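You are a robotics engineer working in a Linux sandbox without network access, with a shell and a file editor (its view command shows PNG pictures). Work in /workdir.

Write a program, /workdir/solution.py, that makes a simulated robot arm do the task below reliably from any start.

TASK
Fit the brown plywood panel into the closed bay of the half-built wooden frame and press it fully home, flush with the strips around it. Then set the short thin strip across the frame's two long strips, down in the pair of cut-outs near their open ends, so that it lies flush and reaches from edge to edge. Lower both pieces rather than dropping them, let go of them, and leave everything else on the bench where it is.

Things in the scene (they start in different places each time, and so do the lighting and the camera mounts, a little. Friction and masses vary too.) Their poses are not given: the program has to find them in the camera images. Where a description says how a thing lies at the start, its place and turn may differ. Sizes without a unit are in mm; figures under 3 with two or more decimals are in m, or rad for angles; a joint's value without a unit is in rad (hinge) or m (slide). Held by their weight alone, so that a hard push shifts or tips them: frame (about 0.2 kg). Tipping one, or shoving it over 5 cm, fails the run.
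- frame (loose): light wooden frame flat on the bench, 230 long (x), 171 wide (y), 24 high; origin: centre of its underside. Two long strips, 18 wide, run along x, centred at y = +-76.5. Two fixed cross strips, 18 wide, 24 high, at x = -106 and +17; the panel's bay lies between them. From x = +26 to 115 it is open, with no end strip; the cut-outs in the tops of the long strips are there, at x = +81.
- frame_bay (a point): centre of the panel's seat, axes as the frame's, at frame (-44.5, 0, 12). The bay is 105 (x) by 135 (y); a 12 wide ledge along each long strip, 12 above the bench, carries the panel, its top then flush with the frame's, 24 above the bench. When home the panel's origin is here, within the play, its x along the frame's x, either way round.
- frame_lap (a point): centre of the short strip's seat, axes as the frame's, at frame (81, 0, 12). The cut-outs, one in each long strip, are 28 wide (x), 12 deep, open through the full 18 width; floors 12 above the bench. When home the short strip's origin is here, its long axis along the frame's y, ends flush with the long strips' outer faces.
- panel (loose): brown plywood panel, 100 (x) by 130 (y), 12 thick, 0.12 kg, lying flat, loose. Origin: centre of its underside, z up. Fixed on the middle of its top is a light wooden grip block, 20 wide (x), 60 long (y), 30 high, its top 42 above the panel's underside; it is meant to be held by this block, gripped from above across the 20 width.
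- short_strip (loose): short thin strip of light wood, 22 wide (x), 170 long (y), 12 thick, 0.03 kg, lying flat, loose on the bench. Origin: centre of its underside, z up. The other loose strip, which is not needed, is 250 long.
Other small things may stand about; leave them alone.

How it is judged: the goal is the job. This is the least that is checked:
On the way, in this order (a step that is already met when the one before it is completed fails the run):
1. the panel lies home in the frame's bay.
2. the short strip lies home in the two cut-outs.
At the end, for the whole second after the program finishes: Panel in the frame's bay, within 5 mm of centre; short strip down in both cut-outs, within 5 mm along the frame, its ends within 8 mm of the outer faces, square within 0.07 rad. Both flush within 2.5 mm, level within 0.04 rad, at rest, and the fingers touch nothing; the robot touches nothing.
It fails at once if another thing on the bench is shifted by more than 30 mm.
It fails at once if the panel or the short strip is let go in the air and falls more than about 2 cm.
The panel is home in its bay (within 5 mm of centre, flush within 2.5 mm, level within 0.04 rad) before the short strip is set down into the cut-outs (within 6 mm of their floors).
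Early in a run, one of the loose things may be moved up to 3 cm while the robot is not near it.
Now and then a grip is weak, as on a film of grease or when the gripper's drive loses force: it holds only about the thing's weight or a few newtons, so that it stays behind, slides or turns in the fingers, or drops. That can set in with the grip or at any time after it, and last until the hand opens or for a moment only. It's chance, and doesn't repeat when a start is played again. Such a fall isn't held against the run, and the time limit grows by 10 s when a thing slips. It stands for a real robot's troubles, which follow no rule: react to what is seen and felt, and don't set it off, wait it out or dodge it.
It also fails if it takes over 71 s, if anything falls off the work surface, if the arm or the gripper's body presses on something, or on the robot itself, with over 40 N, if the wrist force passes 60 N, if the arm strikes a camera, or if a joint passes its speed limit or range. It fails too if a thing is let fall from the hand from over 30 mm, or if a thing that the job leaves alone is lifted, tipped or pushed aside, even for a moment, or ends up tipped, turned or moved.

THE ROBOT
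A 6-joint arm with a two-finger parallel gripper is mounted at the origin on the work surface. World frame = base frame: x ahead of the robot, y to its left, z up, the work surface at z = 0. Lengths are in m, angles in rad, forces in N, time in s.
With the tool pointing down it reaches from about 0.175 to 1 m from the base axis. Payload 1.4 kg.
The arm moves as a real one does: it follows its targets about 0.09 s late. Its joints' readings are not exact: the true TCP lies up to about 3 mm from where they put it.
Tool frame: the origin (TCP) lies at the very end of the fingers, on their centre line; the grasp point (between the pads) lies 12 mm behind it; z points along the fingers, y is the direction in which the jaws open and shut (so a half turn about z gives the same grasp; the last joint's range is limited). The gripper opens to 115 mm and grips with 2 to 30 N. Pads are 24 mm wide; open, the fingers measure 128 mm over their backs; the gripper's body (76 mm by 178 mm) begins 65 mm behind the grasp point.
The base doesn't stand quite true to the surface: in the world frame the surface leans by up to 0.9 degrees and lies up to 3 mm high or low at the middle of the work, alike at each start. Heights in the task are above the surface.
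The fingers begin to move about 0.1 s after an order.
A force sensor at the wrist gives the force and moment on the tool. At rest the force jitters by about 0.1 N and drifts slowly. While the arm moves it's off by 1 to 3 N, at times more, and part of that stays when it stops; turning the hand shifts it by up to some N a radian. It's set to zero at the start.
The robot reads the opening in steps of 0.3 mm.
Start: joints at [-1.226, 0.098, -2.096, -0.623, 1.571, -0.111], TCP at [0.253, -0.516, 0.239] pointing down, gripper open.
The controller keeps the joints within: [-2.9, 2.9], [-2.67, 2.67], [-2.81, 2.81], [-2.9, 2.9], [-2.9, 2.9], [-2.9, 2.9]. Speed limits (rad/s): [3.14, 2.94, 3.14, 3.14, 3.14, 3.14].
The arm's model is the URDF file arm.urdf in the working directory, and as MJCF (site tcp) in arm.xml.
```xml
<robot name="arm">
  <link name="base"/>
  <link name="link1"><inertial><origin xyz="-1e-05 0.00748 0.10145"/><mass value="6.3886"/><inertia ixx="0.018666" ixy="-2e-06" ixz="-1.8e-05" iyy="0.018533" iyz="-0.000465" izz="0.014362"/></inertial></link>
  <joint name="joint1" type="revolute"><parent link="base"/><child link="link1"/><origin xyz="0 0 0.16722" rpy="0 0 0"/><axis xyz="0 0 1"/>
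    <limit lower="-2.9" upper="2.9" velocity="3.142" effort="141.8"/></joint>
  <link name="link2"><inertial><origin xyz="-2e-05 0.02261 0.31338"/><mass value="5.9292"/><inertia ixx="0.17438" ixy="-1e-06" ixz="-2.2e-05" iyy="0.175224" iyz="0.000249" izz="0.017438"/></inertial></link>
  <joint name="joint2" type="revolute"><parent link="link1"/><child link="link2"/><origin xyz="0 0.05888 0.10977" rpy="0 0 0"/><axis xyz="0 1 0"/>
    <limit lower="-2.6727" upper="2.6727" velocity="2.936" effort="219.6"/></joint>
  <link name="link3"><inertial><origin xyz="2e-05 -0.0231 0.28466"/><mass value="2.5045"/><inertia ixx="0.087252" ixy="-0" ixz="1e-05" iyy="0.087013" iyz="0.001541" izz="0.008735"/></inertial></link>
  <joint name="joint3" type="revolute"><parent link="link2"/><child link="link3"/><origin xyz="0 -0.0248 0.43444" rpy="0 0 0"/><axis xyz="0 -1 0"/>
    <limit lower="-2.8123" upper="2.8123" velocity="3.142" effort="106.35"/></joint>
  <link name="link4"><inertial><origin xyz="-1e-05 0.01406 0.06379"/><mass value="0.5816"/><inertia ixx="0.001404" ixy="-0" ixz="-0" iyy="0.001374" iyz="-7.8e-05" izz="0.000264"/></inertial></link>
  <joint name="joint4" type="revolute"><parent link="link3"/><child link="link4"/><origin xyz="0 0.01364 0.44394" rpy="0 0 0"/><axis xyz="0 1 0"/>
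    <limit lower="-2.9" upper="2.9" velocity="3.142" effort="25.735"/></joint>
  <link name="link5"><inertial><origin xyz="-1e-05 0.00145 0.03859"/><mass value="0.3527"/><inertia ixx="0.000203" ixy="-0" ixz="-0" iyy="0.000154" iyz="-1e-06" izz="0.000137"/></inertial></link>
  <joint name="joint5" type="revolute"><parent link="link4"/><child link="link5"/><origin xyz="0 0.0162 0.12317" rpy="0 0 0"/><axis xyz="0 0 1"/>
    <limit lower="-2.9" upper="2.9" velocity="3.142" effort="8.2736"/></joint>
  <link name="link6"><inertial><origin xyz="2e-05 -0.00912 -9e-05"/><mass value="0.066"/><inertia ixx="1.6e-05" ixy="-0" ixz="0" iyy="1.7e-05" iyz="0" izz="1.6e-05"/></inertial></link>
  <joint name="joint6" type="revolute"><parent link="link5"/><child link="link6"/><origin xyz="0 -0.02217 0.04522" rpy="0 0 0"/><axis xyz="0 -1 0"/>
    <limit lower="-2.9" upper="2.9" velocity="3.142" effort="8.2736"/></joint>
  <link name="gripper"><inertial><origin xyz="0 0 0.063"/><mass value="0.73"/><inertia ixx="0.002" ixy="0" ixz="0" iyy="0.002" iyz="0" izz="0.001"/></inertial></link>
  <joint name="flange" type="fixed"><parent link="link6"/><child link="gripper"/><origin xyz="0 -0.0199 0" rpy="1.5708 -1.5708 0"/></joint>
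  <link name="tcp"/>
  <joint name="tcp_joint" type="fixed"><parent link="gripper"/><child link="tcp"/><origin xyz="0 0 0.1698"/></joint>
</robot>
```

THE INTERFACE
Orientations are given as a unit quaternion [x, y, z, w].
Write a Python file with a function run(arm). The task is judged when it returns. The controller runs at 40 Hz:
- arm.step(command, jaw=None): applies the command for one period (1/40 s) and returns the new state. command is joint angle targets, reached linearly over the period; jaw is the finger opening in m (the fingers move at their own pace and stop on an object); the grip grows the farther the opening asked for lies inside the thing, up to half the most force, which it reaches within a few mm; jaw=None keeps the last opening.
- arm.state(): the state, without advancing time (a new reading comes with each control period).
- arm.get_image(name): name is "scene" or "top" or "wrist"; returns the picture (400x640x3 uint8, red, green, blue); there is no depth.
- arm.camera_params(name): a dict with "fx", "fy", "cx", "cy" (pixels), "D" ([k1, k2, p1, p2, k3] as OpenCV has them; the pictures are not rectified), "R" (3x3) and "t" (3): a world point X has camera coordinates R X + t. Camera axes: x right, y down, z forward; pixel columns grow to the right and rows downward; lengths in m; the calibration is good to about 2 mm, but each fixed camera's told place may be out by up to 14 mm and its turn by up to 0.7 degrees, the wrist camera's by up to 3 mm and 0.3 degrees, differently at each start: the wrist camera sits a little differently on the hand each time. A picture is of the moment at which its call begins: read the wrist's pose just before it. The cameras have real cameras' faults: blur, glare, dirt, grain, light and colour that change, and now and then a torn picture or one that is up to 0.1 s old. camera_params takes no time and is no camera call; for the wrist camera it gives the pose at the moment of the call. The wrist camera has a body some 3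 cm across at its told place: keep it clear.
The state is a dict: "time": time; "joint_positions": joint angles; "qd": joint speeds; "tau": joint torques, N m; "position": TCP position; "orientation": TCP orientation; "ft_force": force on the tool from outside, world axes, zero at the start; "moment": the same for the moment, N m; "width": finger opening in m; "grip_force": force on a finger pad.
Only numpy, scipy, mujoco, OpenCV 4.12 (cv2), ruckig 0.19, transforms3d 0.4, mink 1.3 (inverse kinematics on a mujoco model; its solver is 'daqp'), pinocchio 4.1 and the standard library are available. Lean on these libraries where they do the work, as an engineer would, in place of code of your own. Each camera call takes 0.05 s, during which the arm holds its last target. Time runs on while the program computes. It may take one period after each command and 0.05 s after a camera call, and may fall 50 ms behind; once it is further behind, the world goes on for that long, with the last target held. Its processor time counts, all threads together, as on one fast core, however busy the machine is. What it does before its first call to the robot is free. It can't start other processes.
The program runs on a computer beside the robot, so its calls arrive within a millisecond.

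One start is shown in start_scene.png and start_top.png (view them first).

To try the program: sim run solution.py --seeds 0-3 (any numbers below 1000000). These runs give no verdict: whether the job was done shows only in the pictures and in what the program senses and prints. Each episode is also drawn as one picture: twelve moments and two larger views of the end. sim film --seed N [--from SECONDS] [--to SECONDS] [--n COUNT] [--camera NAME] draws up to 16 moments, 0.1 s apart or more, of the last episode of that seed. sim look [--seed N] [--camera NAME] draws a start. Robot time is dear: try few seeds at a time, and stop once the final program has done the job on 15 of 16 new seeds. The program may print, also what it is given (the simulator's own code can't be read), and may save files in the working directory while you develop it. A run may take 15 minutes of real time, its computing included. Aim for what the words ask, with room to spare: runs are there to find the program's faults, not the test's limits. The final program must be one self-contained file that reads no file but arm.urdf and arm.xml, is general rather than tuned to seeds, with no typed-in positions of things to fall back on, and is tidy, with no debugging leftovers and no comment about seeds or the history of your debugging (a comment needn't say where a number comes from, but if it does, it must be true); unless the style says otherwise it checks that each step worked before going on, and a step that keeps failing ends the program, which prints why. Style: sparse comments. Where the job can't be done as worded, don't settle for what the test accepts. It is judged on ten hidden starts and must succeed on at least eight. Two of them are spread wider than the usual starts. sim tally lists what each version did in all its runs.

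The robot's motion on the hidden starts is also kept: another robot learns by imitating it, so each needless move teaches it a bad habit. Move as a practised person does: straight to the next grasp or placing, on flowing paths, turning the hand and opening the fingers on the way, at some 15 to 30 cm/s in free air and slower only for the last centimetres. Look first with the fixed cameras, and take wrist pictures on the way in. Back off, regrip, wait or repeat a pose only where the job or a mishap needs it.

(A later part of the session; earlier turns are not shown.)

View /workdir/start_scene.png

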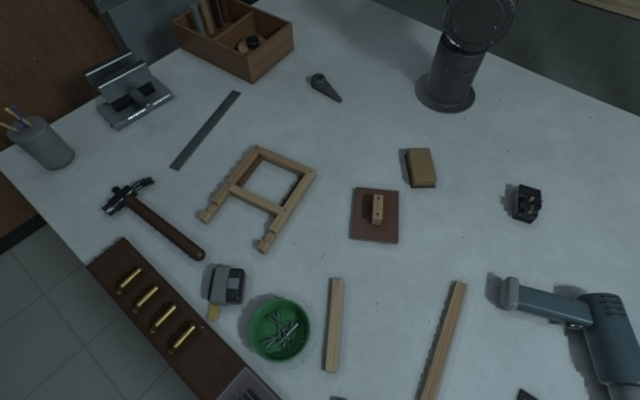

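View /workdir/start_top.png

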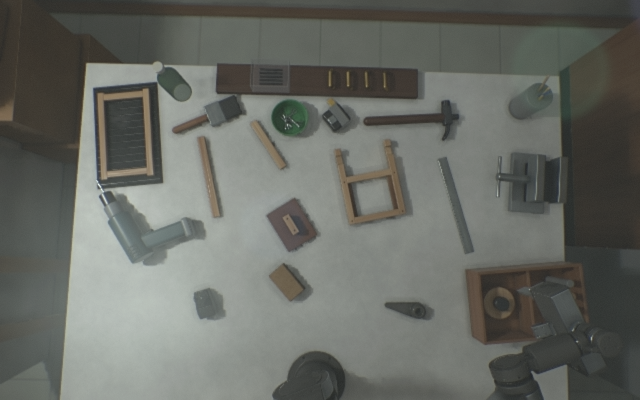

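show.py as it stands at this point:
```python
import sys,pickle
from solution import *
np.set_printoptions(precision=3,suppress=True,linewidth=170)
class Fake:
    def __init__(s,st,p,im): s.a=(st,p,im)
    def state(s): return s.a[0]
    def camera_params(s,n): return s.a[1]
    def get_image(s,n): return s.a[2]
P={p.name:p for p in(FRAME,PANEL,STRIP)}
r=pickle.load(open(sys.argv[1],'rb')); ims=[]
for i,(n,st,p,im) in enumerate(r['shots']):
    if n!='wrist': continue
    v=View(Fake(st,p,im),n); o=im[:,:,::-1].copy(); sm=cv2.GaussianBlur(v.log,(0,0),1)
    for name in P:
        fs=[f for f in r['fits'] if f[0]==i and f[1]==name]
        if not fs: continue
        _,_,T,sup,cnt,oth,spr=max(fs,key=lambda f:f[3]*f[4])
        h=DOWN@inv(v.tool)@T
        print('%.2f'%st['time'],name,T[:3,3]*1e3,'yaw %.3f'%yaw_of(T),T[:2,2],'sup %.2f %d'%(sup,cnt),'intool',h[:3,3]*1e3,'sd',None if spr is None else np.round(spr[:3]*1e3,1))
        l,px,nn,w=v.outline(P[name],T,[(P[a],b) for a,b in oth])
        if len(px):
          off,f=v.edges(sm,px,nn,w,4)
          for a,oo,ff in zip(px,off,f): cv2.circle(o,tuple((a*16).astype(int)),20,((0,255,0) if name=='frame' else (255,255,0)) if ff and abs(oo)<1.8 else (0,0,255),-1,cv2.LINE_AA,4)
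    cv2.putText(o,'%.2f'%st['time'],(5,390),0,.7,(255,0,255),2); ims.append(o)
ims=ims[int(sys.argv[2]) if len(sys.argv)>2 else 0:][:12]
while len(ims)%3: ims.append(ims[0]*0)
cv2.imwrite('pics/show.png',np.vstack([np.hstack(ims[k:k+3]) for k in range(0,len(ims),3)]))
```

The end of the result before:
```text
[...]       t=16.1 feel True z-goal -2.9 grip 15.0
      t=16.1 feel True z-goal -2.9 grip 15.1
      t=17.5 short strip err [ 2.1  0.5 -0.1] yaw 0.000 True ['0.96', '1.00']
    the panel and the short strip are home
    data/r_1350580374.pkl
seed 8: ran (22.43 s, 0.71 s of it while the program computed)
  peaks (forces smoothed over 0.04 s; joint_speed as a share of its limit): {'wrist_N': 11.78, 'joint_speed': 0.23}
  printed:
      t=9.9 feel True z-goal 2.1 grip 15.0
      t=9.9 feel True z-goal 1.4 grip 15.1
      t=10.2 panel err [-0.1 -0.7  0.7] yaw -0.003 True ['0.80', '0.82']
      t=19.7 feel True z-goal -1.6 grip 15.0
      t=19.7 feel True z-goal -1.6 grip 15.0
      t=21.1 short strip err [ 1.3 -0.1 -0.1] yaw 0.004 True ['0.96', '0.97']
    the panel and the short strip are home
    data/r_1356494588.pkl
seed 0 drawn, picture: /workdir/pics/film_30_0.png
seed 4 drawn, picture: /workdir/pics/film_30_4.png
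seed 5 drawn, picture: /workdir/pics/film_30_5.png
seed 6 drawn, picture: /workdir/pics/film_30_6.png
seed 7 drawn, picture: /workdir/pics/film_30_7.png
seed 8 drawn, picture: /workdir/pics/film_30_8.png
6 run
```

```bash
cd /workdir; python trace.py_ data/r_1345154974.pkl 11 26.5 5; python show.py data/r_1345154974.pkl 5; cp pics/show.png pics/s0.png;  python show.py data/r_1327916959.pkl 5
```

View /workdir/pics/s0.png

View /workdir/pics/show.png

```text
11.11 [415.3  63.7  84.7] v 101 [-1.  -3.1 -0.5] [-82.5  38.3  29.9] w 42.0 g 0.0
11.28 [414.5  63.7  74.9] v 32 [-1.3 -2.7 -0.3] [-71.1  43.2  24. ] w 42.0 g 0.0
11.41 [416.1  63.7  74.7] v 19 [-0.9 -3.   0.1] [-72.4  40.1  26.6] w 42.0 g 0.0
11.53 [416.8  63.5  70.1] v 57 [-1.2 -2.8  0.2] [-71.1  44.9  25.4] w 42.0 g 0.0
11.66 [416.6  63.4  59.9] v 99 [-0.8 -3.   0.8] [-66.8  39.6  33.1] w 42.0 g 0.0
11.78 [415.3  63.4  45.4] v 122 [-0.8 -3.2  0.2] [-66.3  37.5  31.4] w 42.0 g 0.0
11.91 [414.7  63.4  30.8] v 113 [-0.6 -2.7  0.5] [-72.7  47.6  31.5] w 42.0 g 0.0
12.03 [414.4  63.4  17.7] v 97 [-1.1 -3.1 -0.5] [-62.7  36.2  25.1] w 42.0 g 0.0
12.16 [413.8  63.4   8.4] v 54 [-1.  -2.5 -0.6] [-69.9  45.2  20.3] w 42.0 g 0.0
12.28 [414.7  63.4   6.1] v 13 [-1.1 -2.4 -0.2] [-72.   40.2  31.3] w 42.0 g 0.0
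12.41 [416.1  63.4   6.2] v 9 [-1.3 -2.4  0.1] [-71.   40.8  34.3] w 42.0 g 0.0
12.53 [416.   63.3   4.9] v 11 [-1.  -2.2  0.1] [-61.8  42.4  28.1] w 42.0 g 0.0
12.66 [415.8  63.4   4.6] v 0 [-0.8 -2.4  0.3] [-69.3  39.9  26.9] w 41.0 g 0.0
12.78 [415.8  63.4   5.1] v 8 [-1.2 -2.4  0.1] [-71.3  38.4  30.2] w 24.7 g 0.0
12.91 [416.3  63.4   6.1] v 5 [-1.  -2.6 -0.2] [-68.7  27.   29.4] w 21.8 g 15.0
13.03 [415.7  63.3   6.3] v 11 [-0.9 -2.7 -0.3] [-76.2  33.9  24.7] w 21.8 g 7.4
13.16 [414.5  63.3  10.5] v 60 [-0.8 -2.6 -0.7] [-59.2  36.7  26.2] w 21.8 g 4.9
13.28 [414.2  63.3  23.7] v 132 [-1.2 -2.6 -1.3] [-74.5  35.9  32.9] w 21.8 g 4.9
13.41 [415.8  62.7  42.9] v 164 [-0.7 -2.2 -0.5] [-53.6  52.6  26.4] w 21.8 g 4.9
13.53 [421.2  58.8  62. ] v 166 [-1.9 -1.3 -0.7] [-40.2  80.   22.2] w 21.8 g 4.9
13.66 [435.8  49.3  76.5] v 199 [-1.8 -2.4  0.2] [-46.4  86.2  15.4] w 21.8 g 4.9
13.78 [458.7  33.8  82.6] v 247 [-1.6 -2.6  0.8] [-52.1  63.1  15.5] w 21.8 g 4.9
13.91 [485.7  14.5  82. ] v 274 [-1.8 -3.  -0.1] [-66.5  48.6  17. ] w 21.8 g 4.9
14.03 [514.   -5.8  80.7] v 280 [-2.  -2.1  0. ] [-60.1  43.3  25.5] w 21.8 g 4.9
14.16 [542.6 -26.   80.6] v 280 [-1.5 -1.4 -0.1] [-64.5  37.1  27. ] w 21.8 g 4.9
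14.28 [571.3 -46.1  80.7] v 280 [-1.1 -2.4 -0.3] [-64.7  53.2  23.9] w 21.8 g 4.9
14.41 [599.6 -65.9  80.9] v 271 [-0.5 -2.8 -0.4] [-70.   46.2  28.9] w 21.8 g 4.9
14.53 [624.9 -83.5  80.9] v 224 [-0.7 -2.1  0. ] [-80.3  30.9  23.8] w 21.8 g 4.9
14.66 [642.9 -96.2  80.7] v 140 [-1.5 -2.7 -0.4] [-77.6  12.5  32.8] w 21.8 g 4.9
14.83 [ 651.5 -102.3   78.8] v 26 [-1.7 -2.1 -0.2] [-62.8  46.7  26.1] w 21.8 g 4.9
14.96 [ 652.3 -103.8   73.3] v 60 [-1.5 -2.3  0.5] [-57.7  35.9  33.5] w 21.8 g 4.9
15.08 [ 652.1 -105.    62.3] v 106 [-1.8 -1.8  0.1] [-62.9  52.4  28.2] w 21.8 g 4.9
15.21 [ 650.9 -104.9   49. ] v 98 [-1.6 -2.4 -0.4] [-57.1  61.3  26.3] w 21.8 g 4.9
15.38 [ 650.2 -104.7   40. ] v 13 [-1.6 -2.4 -0.6] [-54.5  58.1  23.8] w 21.8 g 4.9
15.51 [ 652.  -105.2   39.7] v 19 [-1.5 -2.4  0.1] [-59.4  51.5  30.7] w 21.8 g 4.9
15.63 [ 652.2 -105.2   34.9] v 51 [-1.1 -2.4 -0.1] [-60.3  43.9  23.8] w 21.8 g 4.9
15.76 [ 651.5 -105.1   29. ] v 41 [-1.  -2.2 -0.3] [-49.2  47.3  29.8] w 21.8 g 4.9
15.88 [ 651.8 -105.1   24.1] v 42 [-1.1 -2.1 -0.2] [-57.9  50.3  29.4] w 21.8 g 4.9
16.01 [ 651.5 -105.1   18.6] v 40 [-1.6 -2.1 -0. ] [-57.7  56.9  29.8] w 21.8 g 4.9
16.13 [ 651.4 -104.9   16. ] v 10 [-1.4 -2.2 -0.3] [-57.2  45.5  27.1] w 21.8 g 4.9
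16.26 [ 651.9 -104.9   15.1] v 10 [-1.3 -2.2 -0.2] [-58.4  49.3  19.3] w 21.8 g 4.9
16.38 [ 652.1 -104.8   13.2] v 16 [-1.9 -2.4  0.8] [-41.8 100.1  22.2] w 22.1 g 4.9
16.51 [ 652.  -104.8   11.1] v 17 [-1.2 -2.1  0.6] [-66.1  18.7  26. ] w 22.1 g 4.9
16.63 [ 652.  -104.8    8.9] v 17 [-1.2 -2.2  0.5] [-55.8  27.1  12.2] w 22.1 g 4.9
16.76 [ 651.7 -104.7    7.4] v 7 [-1.4 -2.1  0.4] [-60.1  24.7  18.9] w 22.1 g 4.9
16.88 [ 651.7 -104.7    7.3] v 0 [-1.2 -2.2  0.3] [-62.4  34.2  30.6] w 22.1 g 4.9
17.01 [ 651.7 -104.7    7.3] v 0 [-1.4 -2.2  0.1] [-54.8  62.9  29.7] w 22.1 g 4.9
17.13 [ 651.8 -104.7    7.4] v 1 [-1.4 -2.1  0.1] [-54.4  53.3  27.7] w 28.5 g 0.0
17.26 [ 651.8 -104.7    7.5] v 1 [-1.4 -2.1 -0. ] [-60.8  46.7  23.4] w 40.7 g 0.0
17.38 [ 651.5 -104.6   10.4] v 47 [-1.3 -2.5 -0.9] [-67.7  49.9  31.1] w 42.0 g 0.0
17.51 [ 651.1 -104.5   22.7] v 135 [-1.4 -2.  -1.5] [-55.9  54.3  27.8] w 42.0 g 0.0
17.63 [ 651.6 -104.6   45.2] v 201 [-1.2 -1.3 -0.9] [-66.1  50.6  27.7] w 42.0 g 0.0
17.76 [ 652.2 -104.8   71.4] v 210 [-1.8 -2.4 -0.4] [-60.9  48.1  18. ] w 42.0 g 0.0
17.88 [ 651.9 -104.7   95.4] v 179 [-1.1 -1.7  0. ] [-56.5  53.7  24.6] w 42.0 g 0.0
18.01 [ 652.4 -104.9  113.8] v 117 [-1.8 -1.9  0.3] [-57.8  47.8  19.1] w 42.0 g 0.0
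18.13 [ 652.6 -104.9  120.9] v 20 [-1.6 -2.2  0.4] [-58.3  45.3  20.2] w 42.0 g 0.0
18.36 [ 651.6 -104.6  119.6] v 8 [-1.4 -2.3  0.1] [-70.2  45.6  28.3] w 42.0 g 0.0
18.48 [ 651.4 -104.6  119.2] v 3 [-1.4 -2.5 -0. ] [-66.4  40.9  24.1] w 42.0 g 0.0
18.61 [ 650.6 -104.4  120.4] v 30 [-1.6 -2.  -0.6] [-63.   40.6  28. ] w 42.0 g 0.0
18.73 [ 651.  -104.5  129.1] v 92 [-1.4 -2.1  0. ] [-64.3  51.5  24.9] w 42.0 g 0.0
18.86 [ 652.3 -104.4  140.6] v 84 [-1.4 -1.7  0. ] [-67.2  54.4  26.5] w 42.0 g 0.0
18.98 [ 653.9 -100.7  146.6] v 55 [-1.4 -2.8  0.1] [-90.3  62.5  33.9] w 42.0 g 0.0
19.11 [656.  -91.8 146.5] v 84 [-1.8 -2.7  0.2] [-60.7  51.3  26.9] w 42.0 g 0.0
19.23 [658.6 -82.  145.2] v 73 [-1.9 -1.8  0.2] [-41.2  46.7  32. ] w 42.0 g 0.0
19.36 [660.2 -76.6 144.7] v 25 [-1.6 -2.3 -0.6] [-47.6  46.5  26.1] w 42.0 g 0.0
19.48 [660.4 -75.9 144.7] v 0 [-1.6 -2.3 -0.3] [-59.   52.4  31.2] w 42.0 g 0.0
19.74 [660.4 -76.  144.7] v 2 [-1.6 -2.3 -0. ] [-55.8  48.9  26.6] w 42.0 g 0.0
19.87 [660.6 -77.6 144.5] v 26 [-1.7 -2.4 -0. ] [-40.6  49.6  28.1] w 42.0 g 0.0
19.99 [659.9 -83.8 139. ] v 102 [-0.9 -2.1  0.7] [-34.9  40.8  22.4] w 42.0 g 0.0
20.12 [656.8 -92.9 124.5] v 154 [-1.1 -2.7  0.1] [-68.4  59.2  25.5] w 42.0 g 0.0
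20.24 [ 654.1 -100.   108.3] v 127 [-2.  -2.7 -0.2] [-77.1  57.7  32.1] w 42.0 g 0.0
20.37 [ 653.4 -101.8   97.3] v 64 [-1.6 -2.7 -0.1] [-75.4  61.6  27.1] w 42.0 g 0.0
20.54 [ 654.4 -102.1   93.7] v 11 [-1.3 -2.2  0.3] [-57.9  47.5  23.6] w 42.0 g 0.0
20.67 [ 655.3 -101.4   93. ] v 12 [-1.1 -1.9 -0.2] [-47.7  46.6  17.5] w 42.0 g 0.0
20.79 [ 654.2 -102.7   91.7] v 24 [-1.5 -2.4  0.1] [-71.1  62.2  16.3] w 42.0 g 0.0
20.92 [ 652.6 -105.2   90.7] v 21 [-1.9 -2.5 -0.5] [-93.8  83.8  28.8] w 42.0 g 0.0
21.09 [ 652.9 -106.    90.7] v 5 [-1.2 -2.2 -0. ] [-97.4  74.4  21.8] w 42.0 g 0.0
21.22 [ 653.3 -105.6   89. ] v 22 [-1.  -2.4  0.3] [-92.   68.7  23.1] w 42.0 g 0.0
21.34 [ 653.3 -105.    87.6] v 4 [-1.2 -2.1  0.1] [-89.4  62.   27.3] w 42.0 g 0.0
21.47 [ 652.8 -105.9   90.2] v 33 [-1.5 -2.5 -0.2] [-116.7   82.9   29.8] w 42.0 g 0.0
21.64 [ 653.2 -106.3   92.3] v 2 [-1.3 -2.  -0.2] [-110.1   70.3   22.2] w 42.0 g 0.0
21.77 [ 652.8 -106.5   90. ] v 34 [-1.2 -1.7  0.2] [-113.1   79.4   25.6] w 42.0 g 0.0
21.89 [ 651.3 -106.6   87.2] v 2 [-1.7 -2.4 -0.3] [-113.7   91.5   29.3] w 42.0 g 0.0
22.02 [ 653.  -106.5   88.6] v 22 [-1.2 -2.  -0.1] [-95.1  42.   23.6] w 42.0 g 0.0
22.19 [ 653.3 -106.4   88.9] v 7 [-1.4 -2.  -0.1] [-98.8  56.4  27.6] w 42.0 g 0.0
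22.32 [ 653.7 -106.    86.6] v 33 [-1.2 -1.8  0.5] [-99.5  54.3  29.9] w 42.0 g 0.0
22.44 [ 653.5 -105.3   79.8] v 69 [-1.6 -1.9  0.1] [-102.    58.    29.6] w 42.0 g 0.0
22.57 [ 652.9 -105.6   68.6] v 102 [-1.7 -2.1  0.6] [-103.3   62.    24.9] w 42.0 g 0.0
22.69 [ 652.4 -105.6   54. ] v 123 [-1.6 -2.4  0.6] [-107.5   51.5   26.2] w 42.0 g 0.0
22.82 [ 651.9 -105.5   39.5] v 108 [-1.1 -1.7 -0.4] [-96.8  66.9  26.1] w 42.0 g 0.0
22.94 [ 652.1 -105.7   28. ] v 80 [-1.8 -1.7  0. ] [-112.7   49.    30.7] w 42.0 g 0.0
23.07 [ 652.2 -105.8   21.5] v 31 [-1.8 -2.3  0.1] [-115.    64.9   26.1] w 42.0 g 0.0
23.19 [ 652.9 -106.    20.5] v 8 [-1.7 -2.2 -0. ] [-104.3   67.7   28. ] w 42.0 g 0.0
23.32 [ 653.5 -106.1   19.9] v 11 [-1.5 -2.1  0.1] [-97.2  52.1  29.4] w 42.0 g 0.0
23.44 [ 653.2 -106.    18.7] v 5 [-1.6 -2.  -0.1] [-100.5   56.3   21.3] w 42.0 g 0.0
23.57 [ 653.1 -106.    18.6] v 0 [-1.3 -2.1 -0. ] [-109.7   64.8   23.5] w 35.6 g 0.0
23.69 [ 653.1 -106.    19.1] v 6 [-1.8 -2.3 -0.2] [-107.8   66.3   28. ] w 20.7 g 15.0
23.82 [ 653.2 -106.    19.7] v 3 [-1.4 -2.2 -0.4] [-110.8   56.4   27.2] w 20.7 g 15.0
23.94 [ 653.  -106.    20.7] v 17 [-0.9 -2.2 -0.5] [-103.3   66.    31.5] w 20.7 g 15.0
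24.07 [ 652.4 -105.8   26.7] v 75 [-1.9 -1.7 -1.5] [-121.9   56.4   31.1] w 20.7 g 15.0
24.19 [ 652.6 -105.9   41.3] v 140 [-1.6 -2.  -0.6] [-94.9  61.7  29.4] w 20.7 g 15.0
24.32 [ 653.2 -107.4   59.6] v 142 [-1.7 -2.6  0.2] [-123.9   60.6   34.9] w 20.7 g 15.0
24.44 [ 653.1 -106.7   73.6] v 89 [-2.1 -2.7  0.2] [-89.2  62.1  27. ] w 20.7 g 15.0
24.62 [ 653.  -105.2   77.5] v 20 [-1.  -2.   0.4] [-69.3  43.5  23.1] w 20.7 g 15.0
24.74 [ 652.7 -105.    71.9] v 62 [-1.9 -2.6  0.3] [-48.9  52.1  23.2] w 20.7 g 15.0
24.87 [ 651.9 -105.    60.9] v 98 [-1.6 -2.1 -0.3] [-60.6  48.5  22.3] w 20.7 g 15.0
24.99 [ 650.9 -104.7   49.2] v 83 [-1.8 -2.8 -0.6] [-61.5  39.3  21.7] w 20.7 g 15.0
25.17 [ 650.6 -104.6   42.5] v 6 [-1.4 -2.2 -0.4] [-55.8  54.2  20.8] w 20.7 g 15.0
25.29 [ 651.8 -104.9   41.4] v 25 [-1.3 -2.3  0.2] [-60.8  42.9  19.8] w 20.7 g 15.0
25.42 [ 651.6 -104.9   36. ] v 50 [-1.5 -1.8 -0.3] [-58.5  43.3  18.8] w 20.7 g 15.0
25.54 [ 651.3 -104.8   30.6] v 39 [-1.3 -2.4 -0.3] [-60.   52.8  21.6] w 20.7 g 15.0
25.67 [ 651.6 -104.9   25.3] v 46 [-1.7 -2.3  0.4] [-39.1  41.3  26.5] w 20.7 g 15.0
25.79 [ 651.5 -104.9   20.9] v 22 [-1.6 -2.5  1.2] [-5.7 32.7 15.8] w 20.7 g 15.0
25.92 [ 651.7 -104.9   19.5] v 9 [-1.7 -2.3  1. ] [ 6.4 66.2 31.5] w 20.2 g 20.5
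26.04 [ 652.7 -105.1   18.9] v 14 [-3.7 -2.2  8.4] [ 99.4 378.2  44.1] w 20.2 g 22.2
26.17 [ 653.  -105.1   19. ] v 7 [-1.3 -2.3  2. ] [-58.5  34.7  30.5] w 21.3 g 2.3
26.29 [ 651.9 -104.7   18.6] v 9 [-1.4 -2.1 -0.1] [-66.   47.2  23. ] w 37.0 g 0.0
26.42 [ 651.  -104.5   19.6] v 24 [-1.2 -2.5 -0.4] [-64.2  54.2  24.8] w 41.8 g 0.0
3.76 panel [550.745 172.303   1.716] yaw 2.013 [0.005 0.005] sup 0.91 156 intool [   4.414    3.05  -119.936] sd [0.2 0.4 1.5]
4.51 panel [550.464 171.776   1.077] yaw 2.004 [0.003 0.002] sup 0.94 158 intool [  1.13   -0.837 -59.001] sd [0.1 0.3 0.8]
7.31 frame [575.146 -85.652  -5.244] yaw -0.250 [ 0.001 -0.002] sup 0.79 153 intool [ -12.696  -48.149 -102.136] sd [0.4 0.2 0.9]
7.31 panel [534.241 -59.579  75.895] yaw 2.827 [0.007 0.021] sup 0.81 105 intool [ -0.78   -1.213 -20.947] sd [0.1 0.2 0.5]
7.91 frame [575.399 -82.833  -3.329] yaw -0.265 [ 0.007 -0.002] sup 0.95 152 intool [  2.102 -46.843 -63.538] sd [0.1 0.2 0.3]
7.91 panel [531.131 -73.031  40.451] yaw 2.891 [0.008 0.009] sup 0.81 105 intool [  0.477  -1.312 -19.986] sd [0.1 0.1 0.4]
9.03 frame [575.726 -82.686  -1.07 ] yaw -0.264 [ 0.006 -0.005] sup 0.95 125 intool [  0.815 -45.28  -33.194] sd [0.1 0.1 0.2]
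9.03 panel [532.811 -71.43   11.511] yaw -0.265 [ 0.026 -0.003] sup 0.96 137 intool [  0.28   -0.934 -20.551] sd [0.1 0.2 0.3]
10.56 short strip [415.221  63.653   3.155] yaw 0.107 [-0.     0.001] sup 1.00 98 intool [   4.189    3.369 -117.976] sd [0.2 0.5 1.5]
11.21 short strip [415.609  63.375  -0.725] yaw 0.098 [-0.    -0.001] sup 1.00 100 intool [ -0.478  -1.54  -77.962] sd [0.1 0.5 1.2]
14.68 frame [574.928 -83.814   0.092] yaw -0.271 [0.002 0.001] sup 0.89 143 intool [ -3.791  72.004 -80.397] sd [0.3 0.2 0.7]
14.68 short strip [646.603 -98.149  75.386] yaw -0.249 [-0.003 -0.003] sup 0.82 23 intool [ 0.065 -1.185 -5.292] sd [0.4 2.  3.1]
15.28 frame [574.903 -83.711  -0.785] yaw -0.266 [0.003 0.003] sup 0.98 97 intool [  0.014  78.025 -44.464] sd [0.2 0.2 0.6]
15.28 short strip [ 651.506 -104.995   37.784] yaw -0.268 [ 0.002 -0.012] sup 0.81 26 intool [ 0.066 -1.295 -5.518] sd [0.4 2.  3. ]
18.23 frame [573.805 -85.159  -1.943] yaw -0.256 [0.003 0.001] sup 0.87 152 intool [  -1.945   80.595 -122.39 ] sd [0.3 0.2 0.8]
18.23 short strip [ 653.163 -105.043   14.525] yaw -0.266 [-0.038 -0.052] sup 0.72 58 intool [   0.025   -1.209 -106.008] sd [0.5 0.7 5. ]
18.28 frame [574.183 -84.136  -0.655] yaw -0.263 [ 0.008 -0.002] sup 0.85 166 intool [  -0.852   80.249 -120.782] sd [0.2 0.2 0.6]
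18.28 short strip [ 653.481 -103.109   14.731] yaw -0.266 [-0.018 -0.022] sup 0.97 69 intool [   1.98    -1.241 -105.416] sd [0.5 7.4 9.8]
19.51 short strip [ 654.525 -101.496   20.041] yaw 2.876 [-0.028 -0.044] sup 0.90 70 intool [ -26.215   -1.001 -124.714] sd [0.6 2.2 6.4]
20.39 short strip [ 653.271 -105.173   15.297] yaw 2.874 [-0.036 -0.061] sup 0.88 69 intool [ -3.265  -1.    -80.727] sd [0.4 0.6 4.2]
21.02 short strip [ 653.201 -105.661   16.622] yaw 2.873 [-0.051 -0.094] sup 0.81 64 intool [ -4.462   0.773 -73.931] sd [0.4 0.5 3.5]
21.54 short strip [ 653.06  -105.921   16.328] yaw 2.872 [-0.05  -0.105] sup 0.85 67 intool [ -7.414   2.094 -75.492] sd [0.4 0.6 3.6]
22.09 short strip [ 653.072 -105.603   15.3  ] yaw 2.874 [-0.023 -0.089] sup 0.92 73 intool [ -5.195   0.162 -73.69 ] sd [0.4 0.5 3.5]
24.44 frame [574.867 -84.993  -0.121] yaw -0.257 [-0.002  0.001] sup 0.87 114 intool [ -2.877  81.445 -73.447] sd [0.4 0.2 1. ]
24.44 short strip [ 654.725 -106.779   65.822] yaw 2.877 [-0.01 -0.03] sup 1.00 30 intool [ 0.02  -1.536 -7.825] sd [0.4 2.  3.1]
25.04 frame [574.943 -83.714  -0.738] yaw -0.266 [0.002 0.003] sup 0.98 100 intool [  0.839  78.315 -46.922] sd [0.2 0.2 0.6]
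25.04 short strip [ 652.07  -105.014   36.903] yaw 2.884 [0.009 0.01 ] sup 1.00 33 intool [ 0.006 -1.525 -8.922] sd [0.3 2.  3.1]
27.27 frame [573.164 -84.942  -2.583] yaw -0.255 [0.003 0.002] sup 0.88 153 intool [  -1.791   81.114 -123.108] sd [0.3 0.2 0.7]
27.27 short strip [ 655.13  -104.995   10.831] yaw -0.262 [-0.042 -0.023] sup 0.83 65 intool [   0.495   -3.254 -109.8  ] sd [0.5 0.6 4.4]
4.11 panel [655.526 250.162  -0.736] yaw 1.686 [0.002 0.009] sup 0.82 145 intool [  15.075    4.654 -122.616] sd [0.2 0.3 1.4]
4.86 panel [655.149 250.111  -2.17 ] yaw 1.682 [0.005 0.003] sup 0.91 153 intool [  0.479   0.215 -61.842] sd [0.1 0.3 0.9]
8.38 frame [ 544.227 -166.962   -6.547] yaw -0.225 [ 0.004 -0.009] sup 0.94 186 intool [  -9.205  -50.752 -104.242] sd [0.3 0.2 0.7]
8.38 panel [ 497.555 -146.205   75.556] yaw 2.883 [0.003 0.027] sup 0.94 122 intool [ -1.536  -0.475 -22.002] sd [0.1 0.2 0.5]
8.98 frame [ 543.789 -165.92    -4.335] yaw -0.227 [ 0.007 -0.001] sup 0.97 171 intool [ -0.228 -45.418 -63.448] sd [0.1 0.1 0.3]
8.98 panel [ 500.374 -155.199   38.197] yaw 2.911 [0.005 0.004] sup 0.90 118 intool [  0.193  -0.487 -21.143] sd [0.1 0.1 0.3]
10.26 frame [ 543.904 -165.707   -4.437] yaw -0.227 [ 0.007 -0.005] sup 1.00 133 intool [  0.645 -44.269 -34.177] sd [0.1 0.1 0.2]
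10.26 panel [ 500.823 -156.303    7.823] yaw -0.224 [ 0.009 -0.005] sup 0.92 128 intool [ -0.021  -0.199 -21.845] sd [0.1 0.2 0.3]
12.08 short strip [449.011 105.09   -1.809] yaw 2.913 [-0. -0.] sup 1.00 87 intool [   9.987   -3.965 -122.951] sd [0.2 1.7 2.9]
12.73 short strip [449.485 105.813  -1.573] yaw 2.908 [-0.     0.001] sup 1.00 98 intool [  1.552  -1.815 -75.848] sd [0.1 0.4 1.1]
16.38 frame [ 552.45  -170.173  -12.902] yaw -0.228 [-0.004 -0.006] sup 0.57 97 intool [-10.375  65.515 -93.511] sd [0.4 0.3 1. ]
16.38 short strip [ 618.485 -174.898   75.461] yaw 2.915 [-0.003 -0.003] sup 0.89 24 intool [-0.118 -0.129 -5.325] sd [0.4 2.  3.1]
16.43 frame [ 553.587 -170.149   -8.838] yaw -0.228 [-0.002 -0.003] sup 0.56 94 intool [ -6.906  67.425 -89.002] sd [0.4 0.2 0.9]
16.43 short strip [ 620.636 -178.666   74.371] yaw 2.914 [-0.004 -0.007] sup 0.96 27 intool [-0.115 -0.048 -5.978] sd [0.4 2.  3.1]
17.52 frame [ 555.016 -170.019   -4.47 ] yaw -0.226 [ 0.004 -0.001] sup 0.56 95 intool [ -1.736  69.899 -84.783] sd [0.4 0.2 0.8]
17.52 short strip [ 623.444 -184.115   73.925] yaw 2.917 [-0.005 -0.015] sup 0.97 29 intool [-0.111 -0.104 -6.528] sd [0.4 2.  3. ]
17.57 frame [ 555.081 -170.044   -4.589] yaw -0.226 [ 0.003 -0.   ] sup 0.54 92 intool [ -1.738  69.672 -84.591] sd [0.4 0.2 0.8]
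17.57 short strip [ 623.292 -184.092   73.205] yaw 2.917 [-0.005 -0.02 ] sup 0.97 29 intool [-0.105 -0.066 -6.899] sd [0.4 2.  3. ]
17.87 frame [ 555.132 -170.019   -4.337] yaw -0.226 [ 0.003 -0.   ] sup 0.55 92 intool [ -1.713  69.252 -83.625] sd [0.4 0.2 0.9]
17.87 short strip [ 622.999 -184.025   72.145] yaw 2.916 [-0.005 -0.025] sup 0.97 29 intool [-0.1   -0.038 -7.154] sd [0.4 2.  3. ]
17.92 frame [ 555.141 -170.022   -4.323] yaw -0.226 [ 0.003 -0.   ] sup 0.56 93 intool [ -1.716  69.246 -83.613] sd [0.4 0.2 0.9]
17.92 short strip [ 622.97  -184.011   71.937] yaw 2.915 [-0.006 -0.029] sup 0.97 29 intool [-0.094 -0.004 -7.365] sd [0.4 2.  3. ]
18.25 frame [ 555.112 -170.006   -4.292] yaw -0.226 [ 0.003 -0.001] sup 0.57 95 intool [ -1.703  69.276 -83.582] sd [0.4 0.2 0.9]
18.25 short strip [ 622.942 -184.003   71.763] yaw 2.915 [-0.007 -0.032] sup 0.97 29 intool [-0.089  0.023 -7.539] sd [0.4 2.  3. ]
18.36 frame [ 554.923 -169.946   -4.386] yaw -0.224 [ 0.003 -0.001] sup 0.56 93 intool [ -1.691  69.474 -83.676] sd [0.4 0.2 0.9]
18.36 short strip [ 622.927 -183.991   71.629] yaw 2.914 [-0.007 -0.035] sup 0.97 29 intool [-0.085  0.041 -7.672] sd [0.4 2.  3. ]
18.58 frame [ 555.081 -170.018   -4.423] yaw -0.225 [ 0.003 -0.   ] sup 0.54 91 intool [ -1.725  69.305 -83.713] sd [0.4 0.2 0.9]
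18.58 short strip [ 622.912 -183.984   71.543] yaw 2.914 [-0.008 -0.038] sup 0.97 29 intool [-0.082  0.058 -7.758] sd [0.4 2.  3. ]
18.63 frame [ 555.014 -169.993   -4.284] yaw -0.225 [ 0.003 -0.001] sup 0.57 95 intool [ -1.715  69.376 -83.573] sd [0.4 0.2 0.9]
18.63 short strip [ 622.901 -183.98    71.455] yaw 2.913 [-0.008 -0.04 ] sup 0.97 29 intool [-0.078  0.07  -7.845] sd [0.4 2.  3. ]
22.43 frame [ 543.066 -167.44    -3.977] yaw -0.226 [ 0.007 -0.002] sup 0.96 189 intool [  -1.895   81.682 -124.405] sd [0.2 0.2 0.6]
22.43 short strip [ 623.546 -184.051    7.366] yaw -0.223 [ 0.007 -0.002] sup 0.90 70 intool [   0.012   -0.482 -113.14 ] sd [0.2 0.4 0.5]
```

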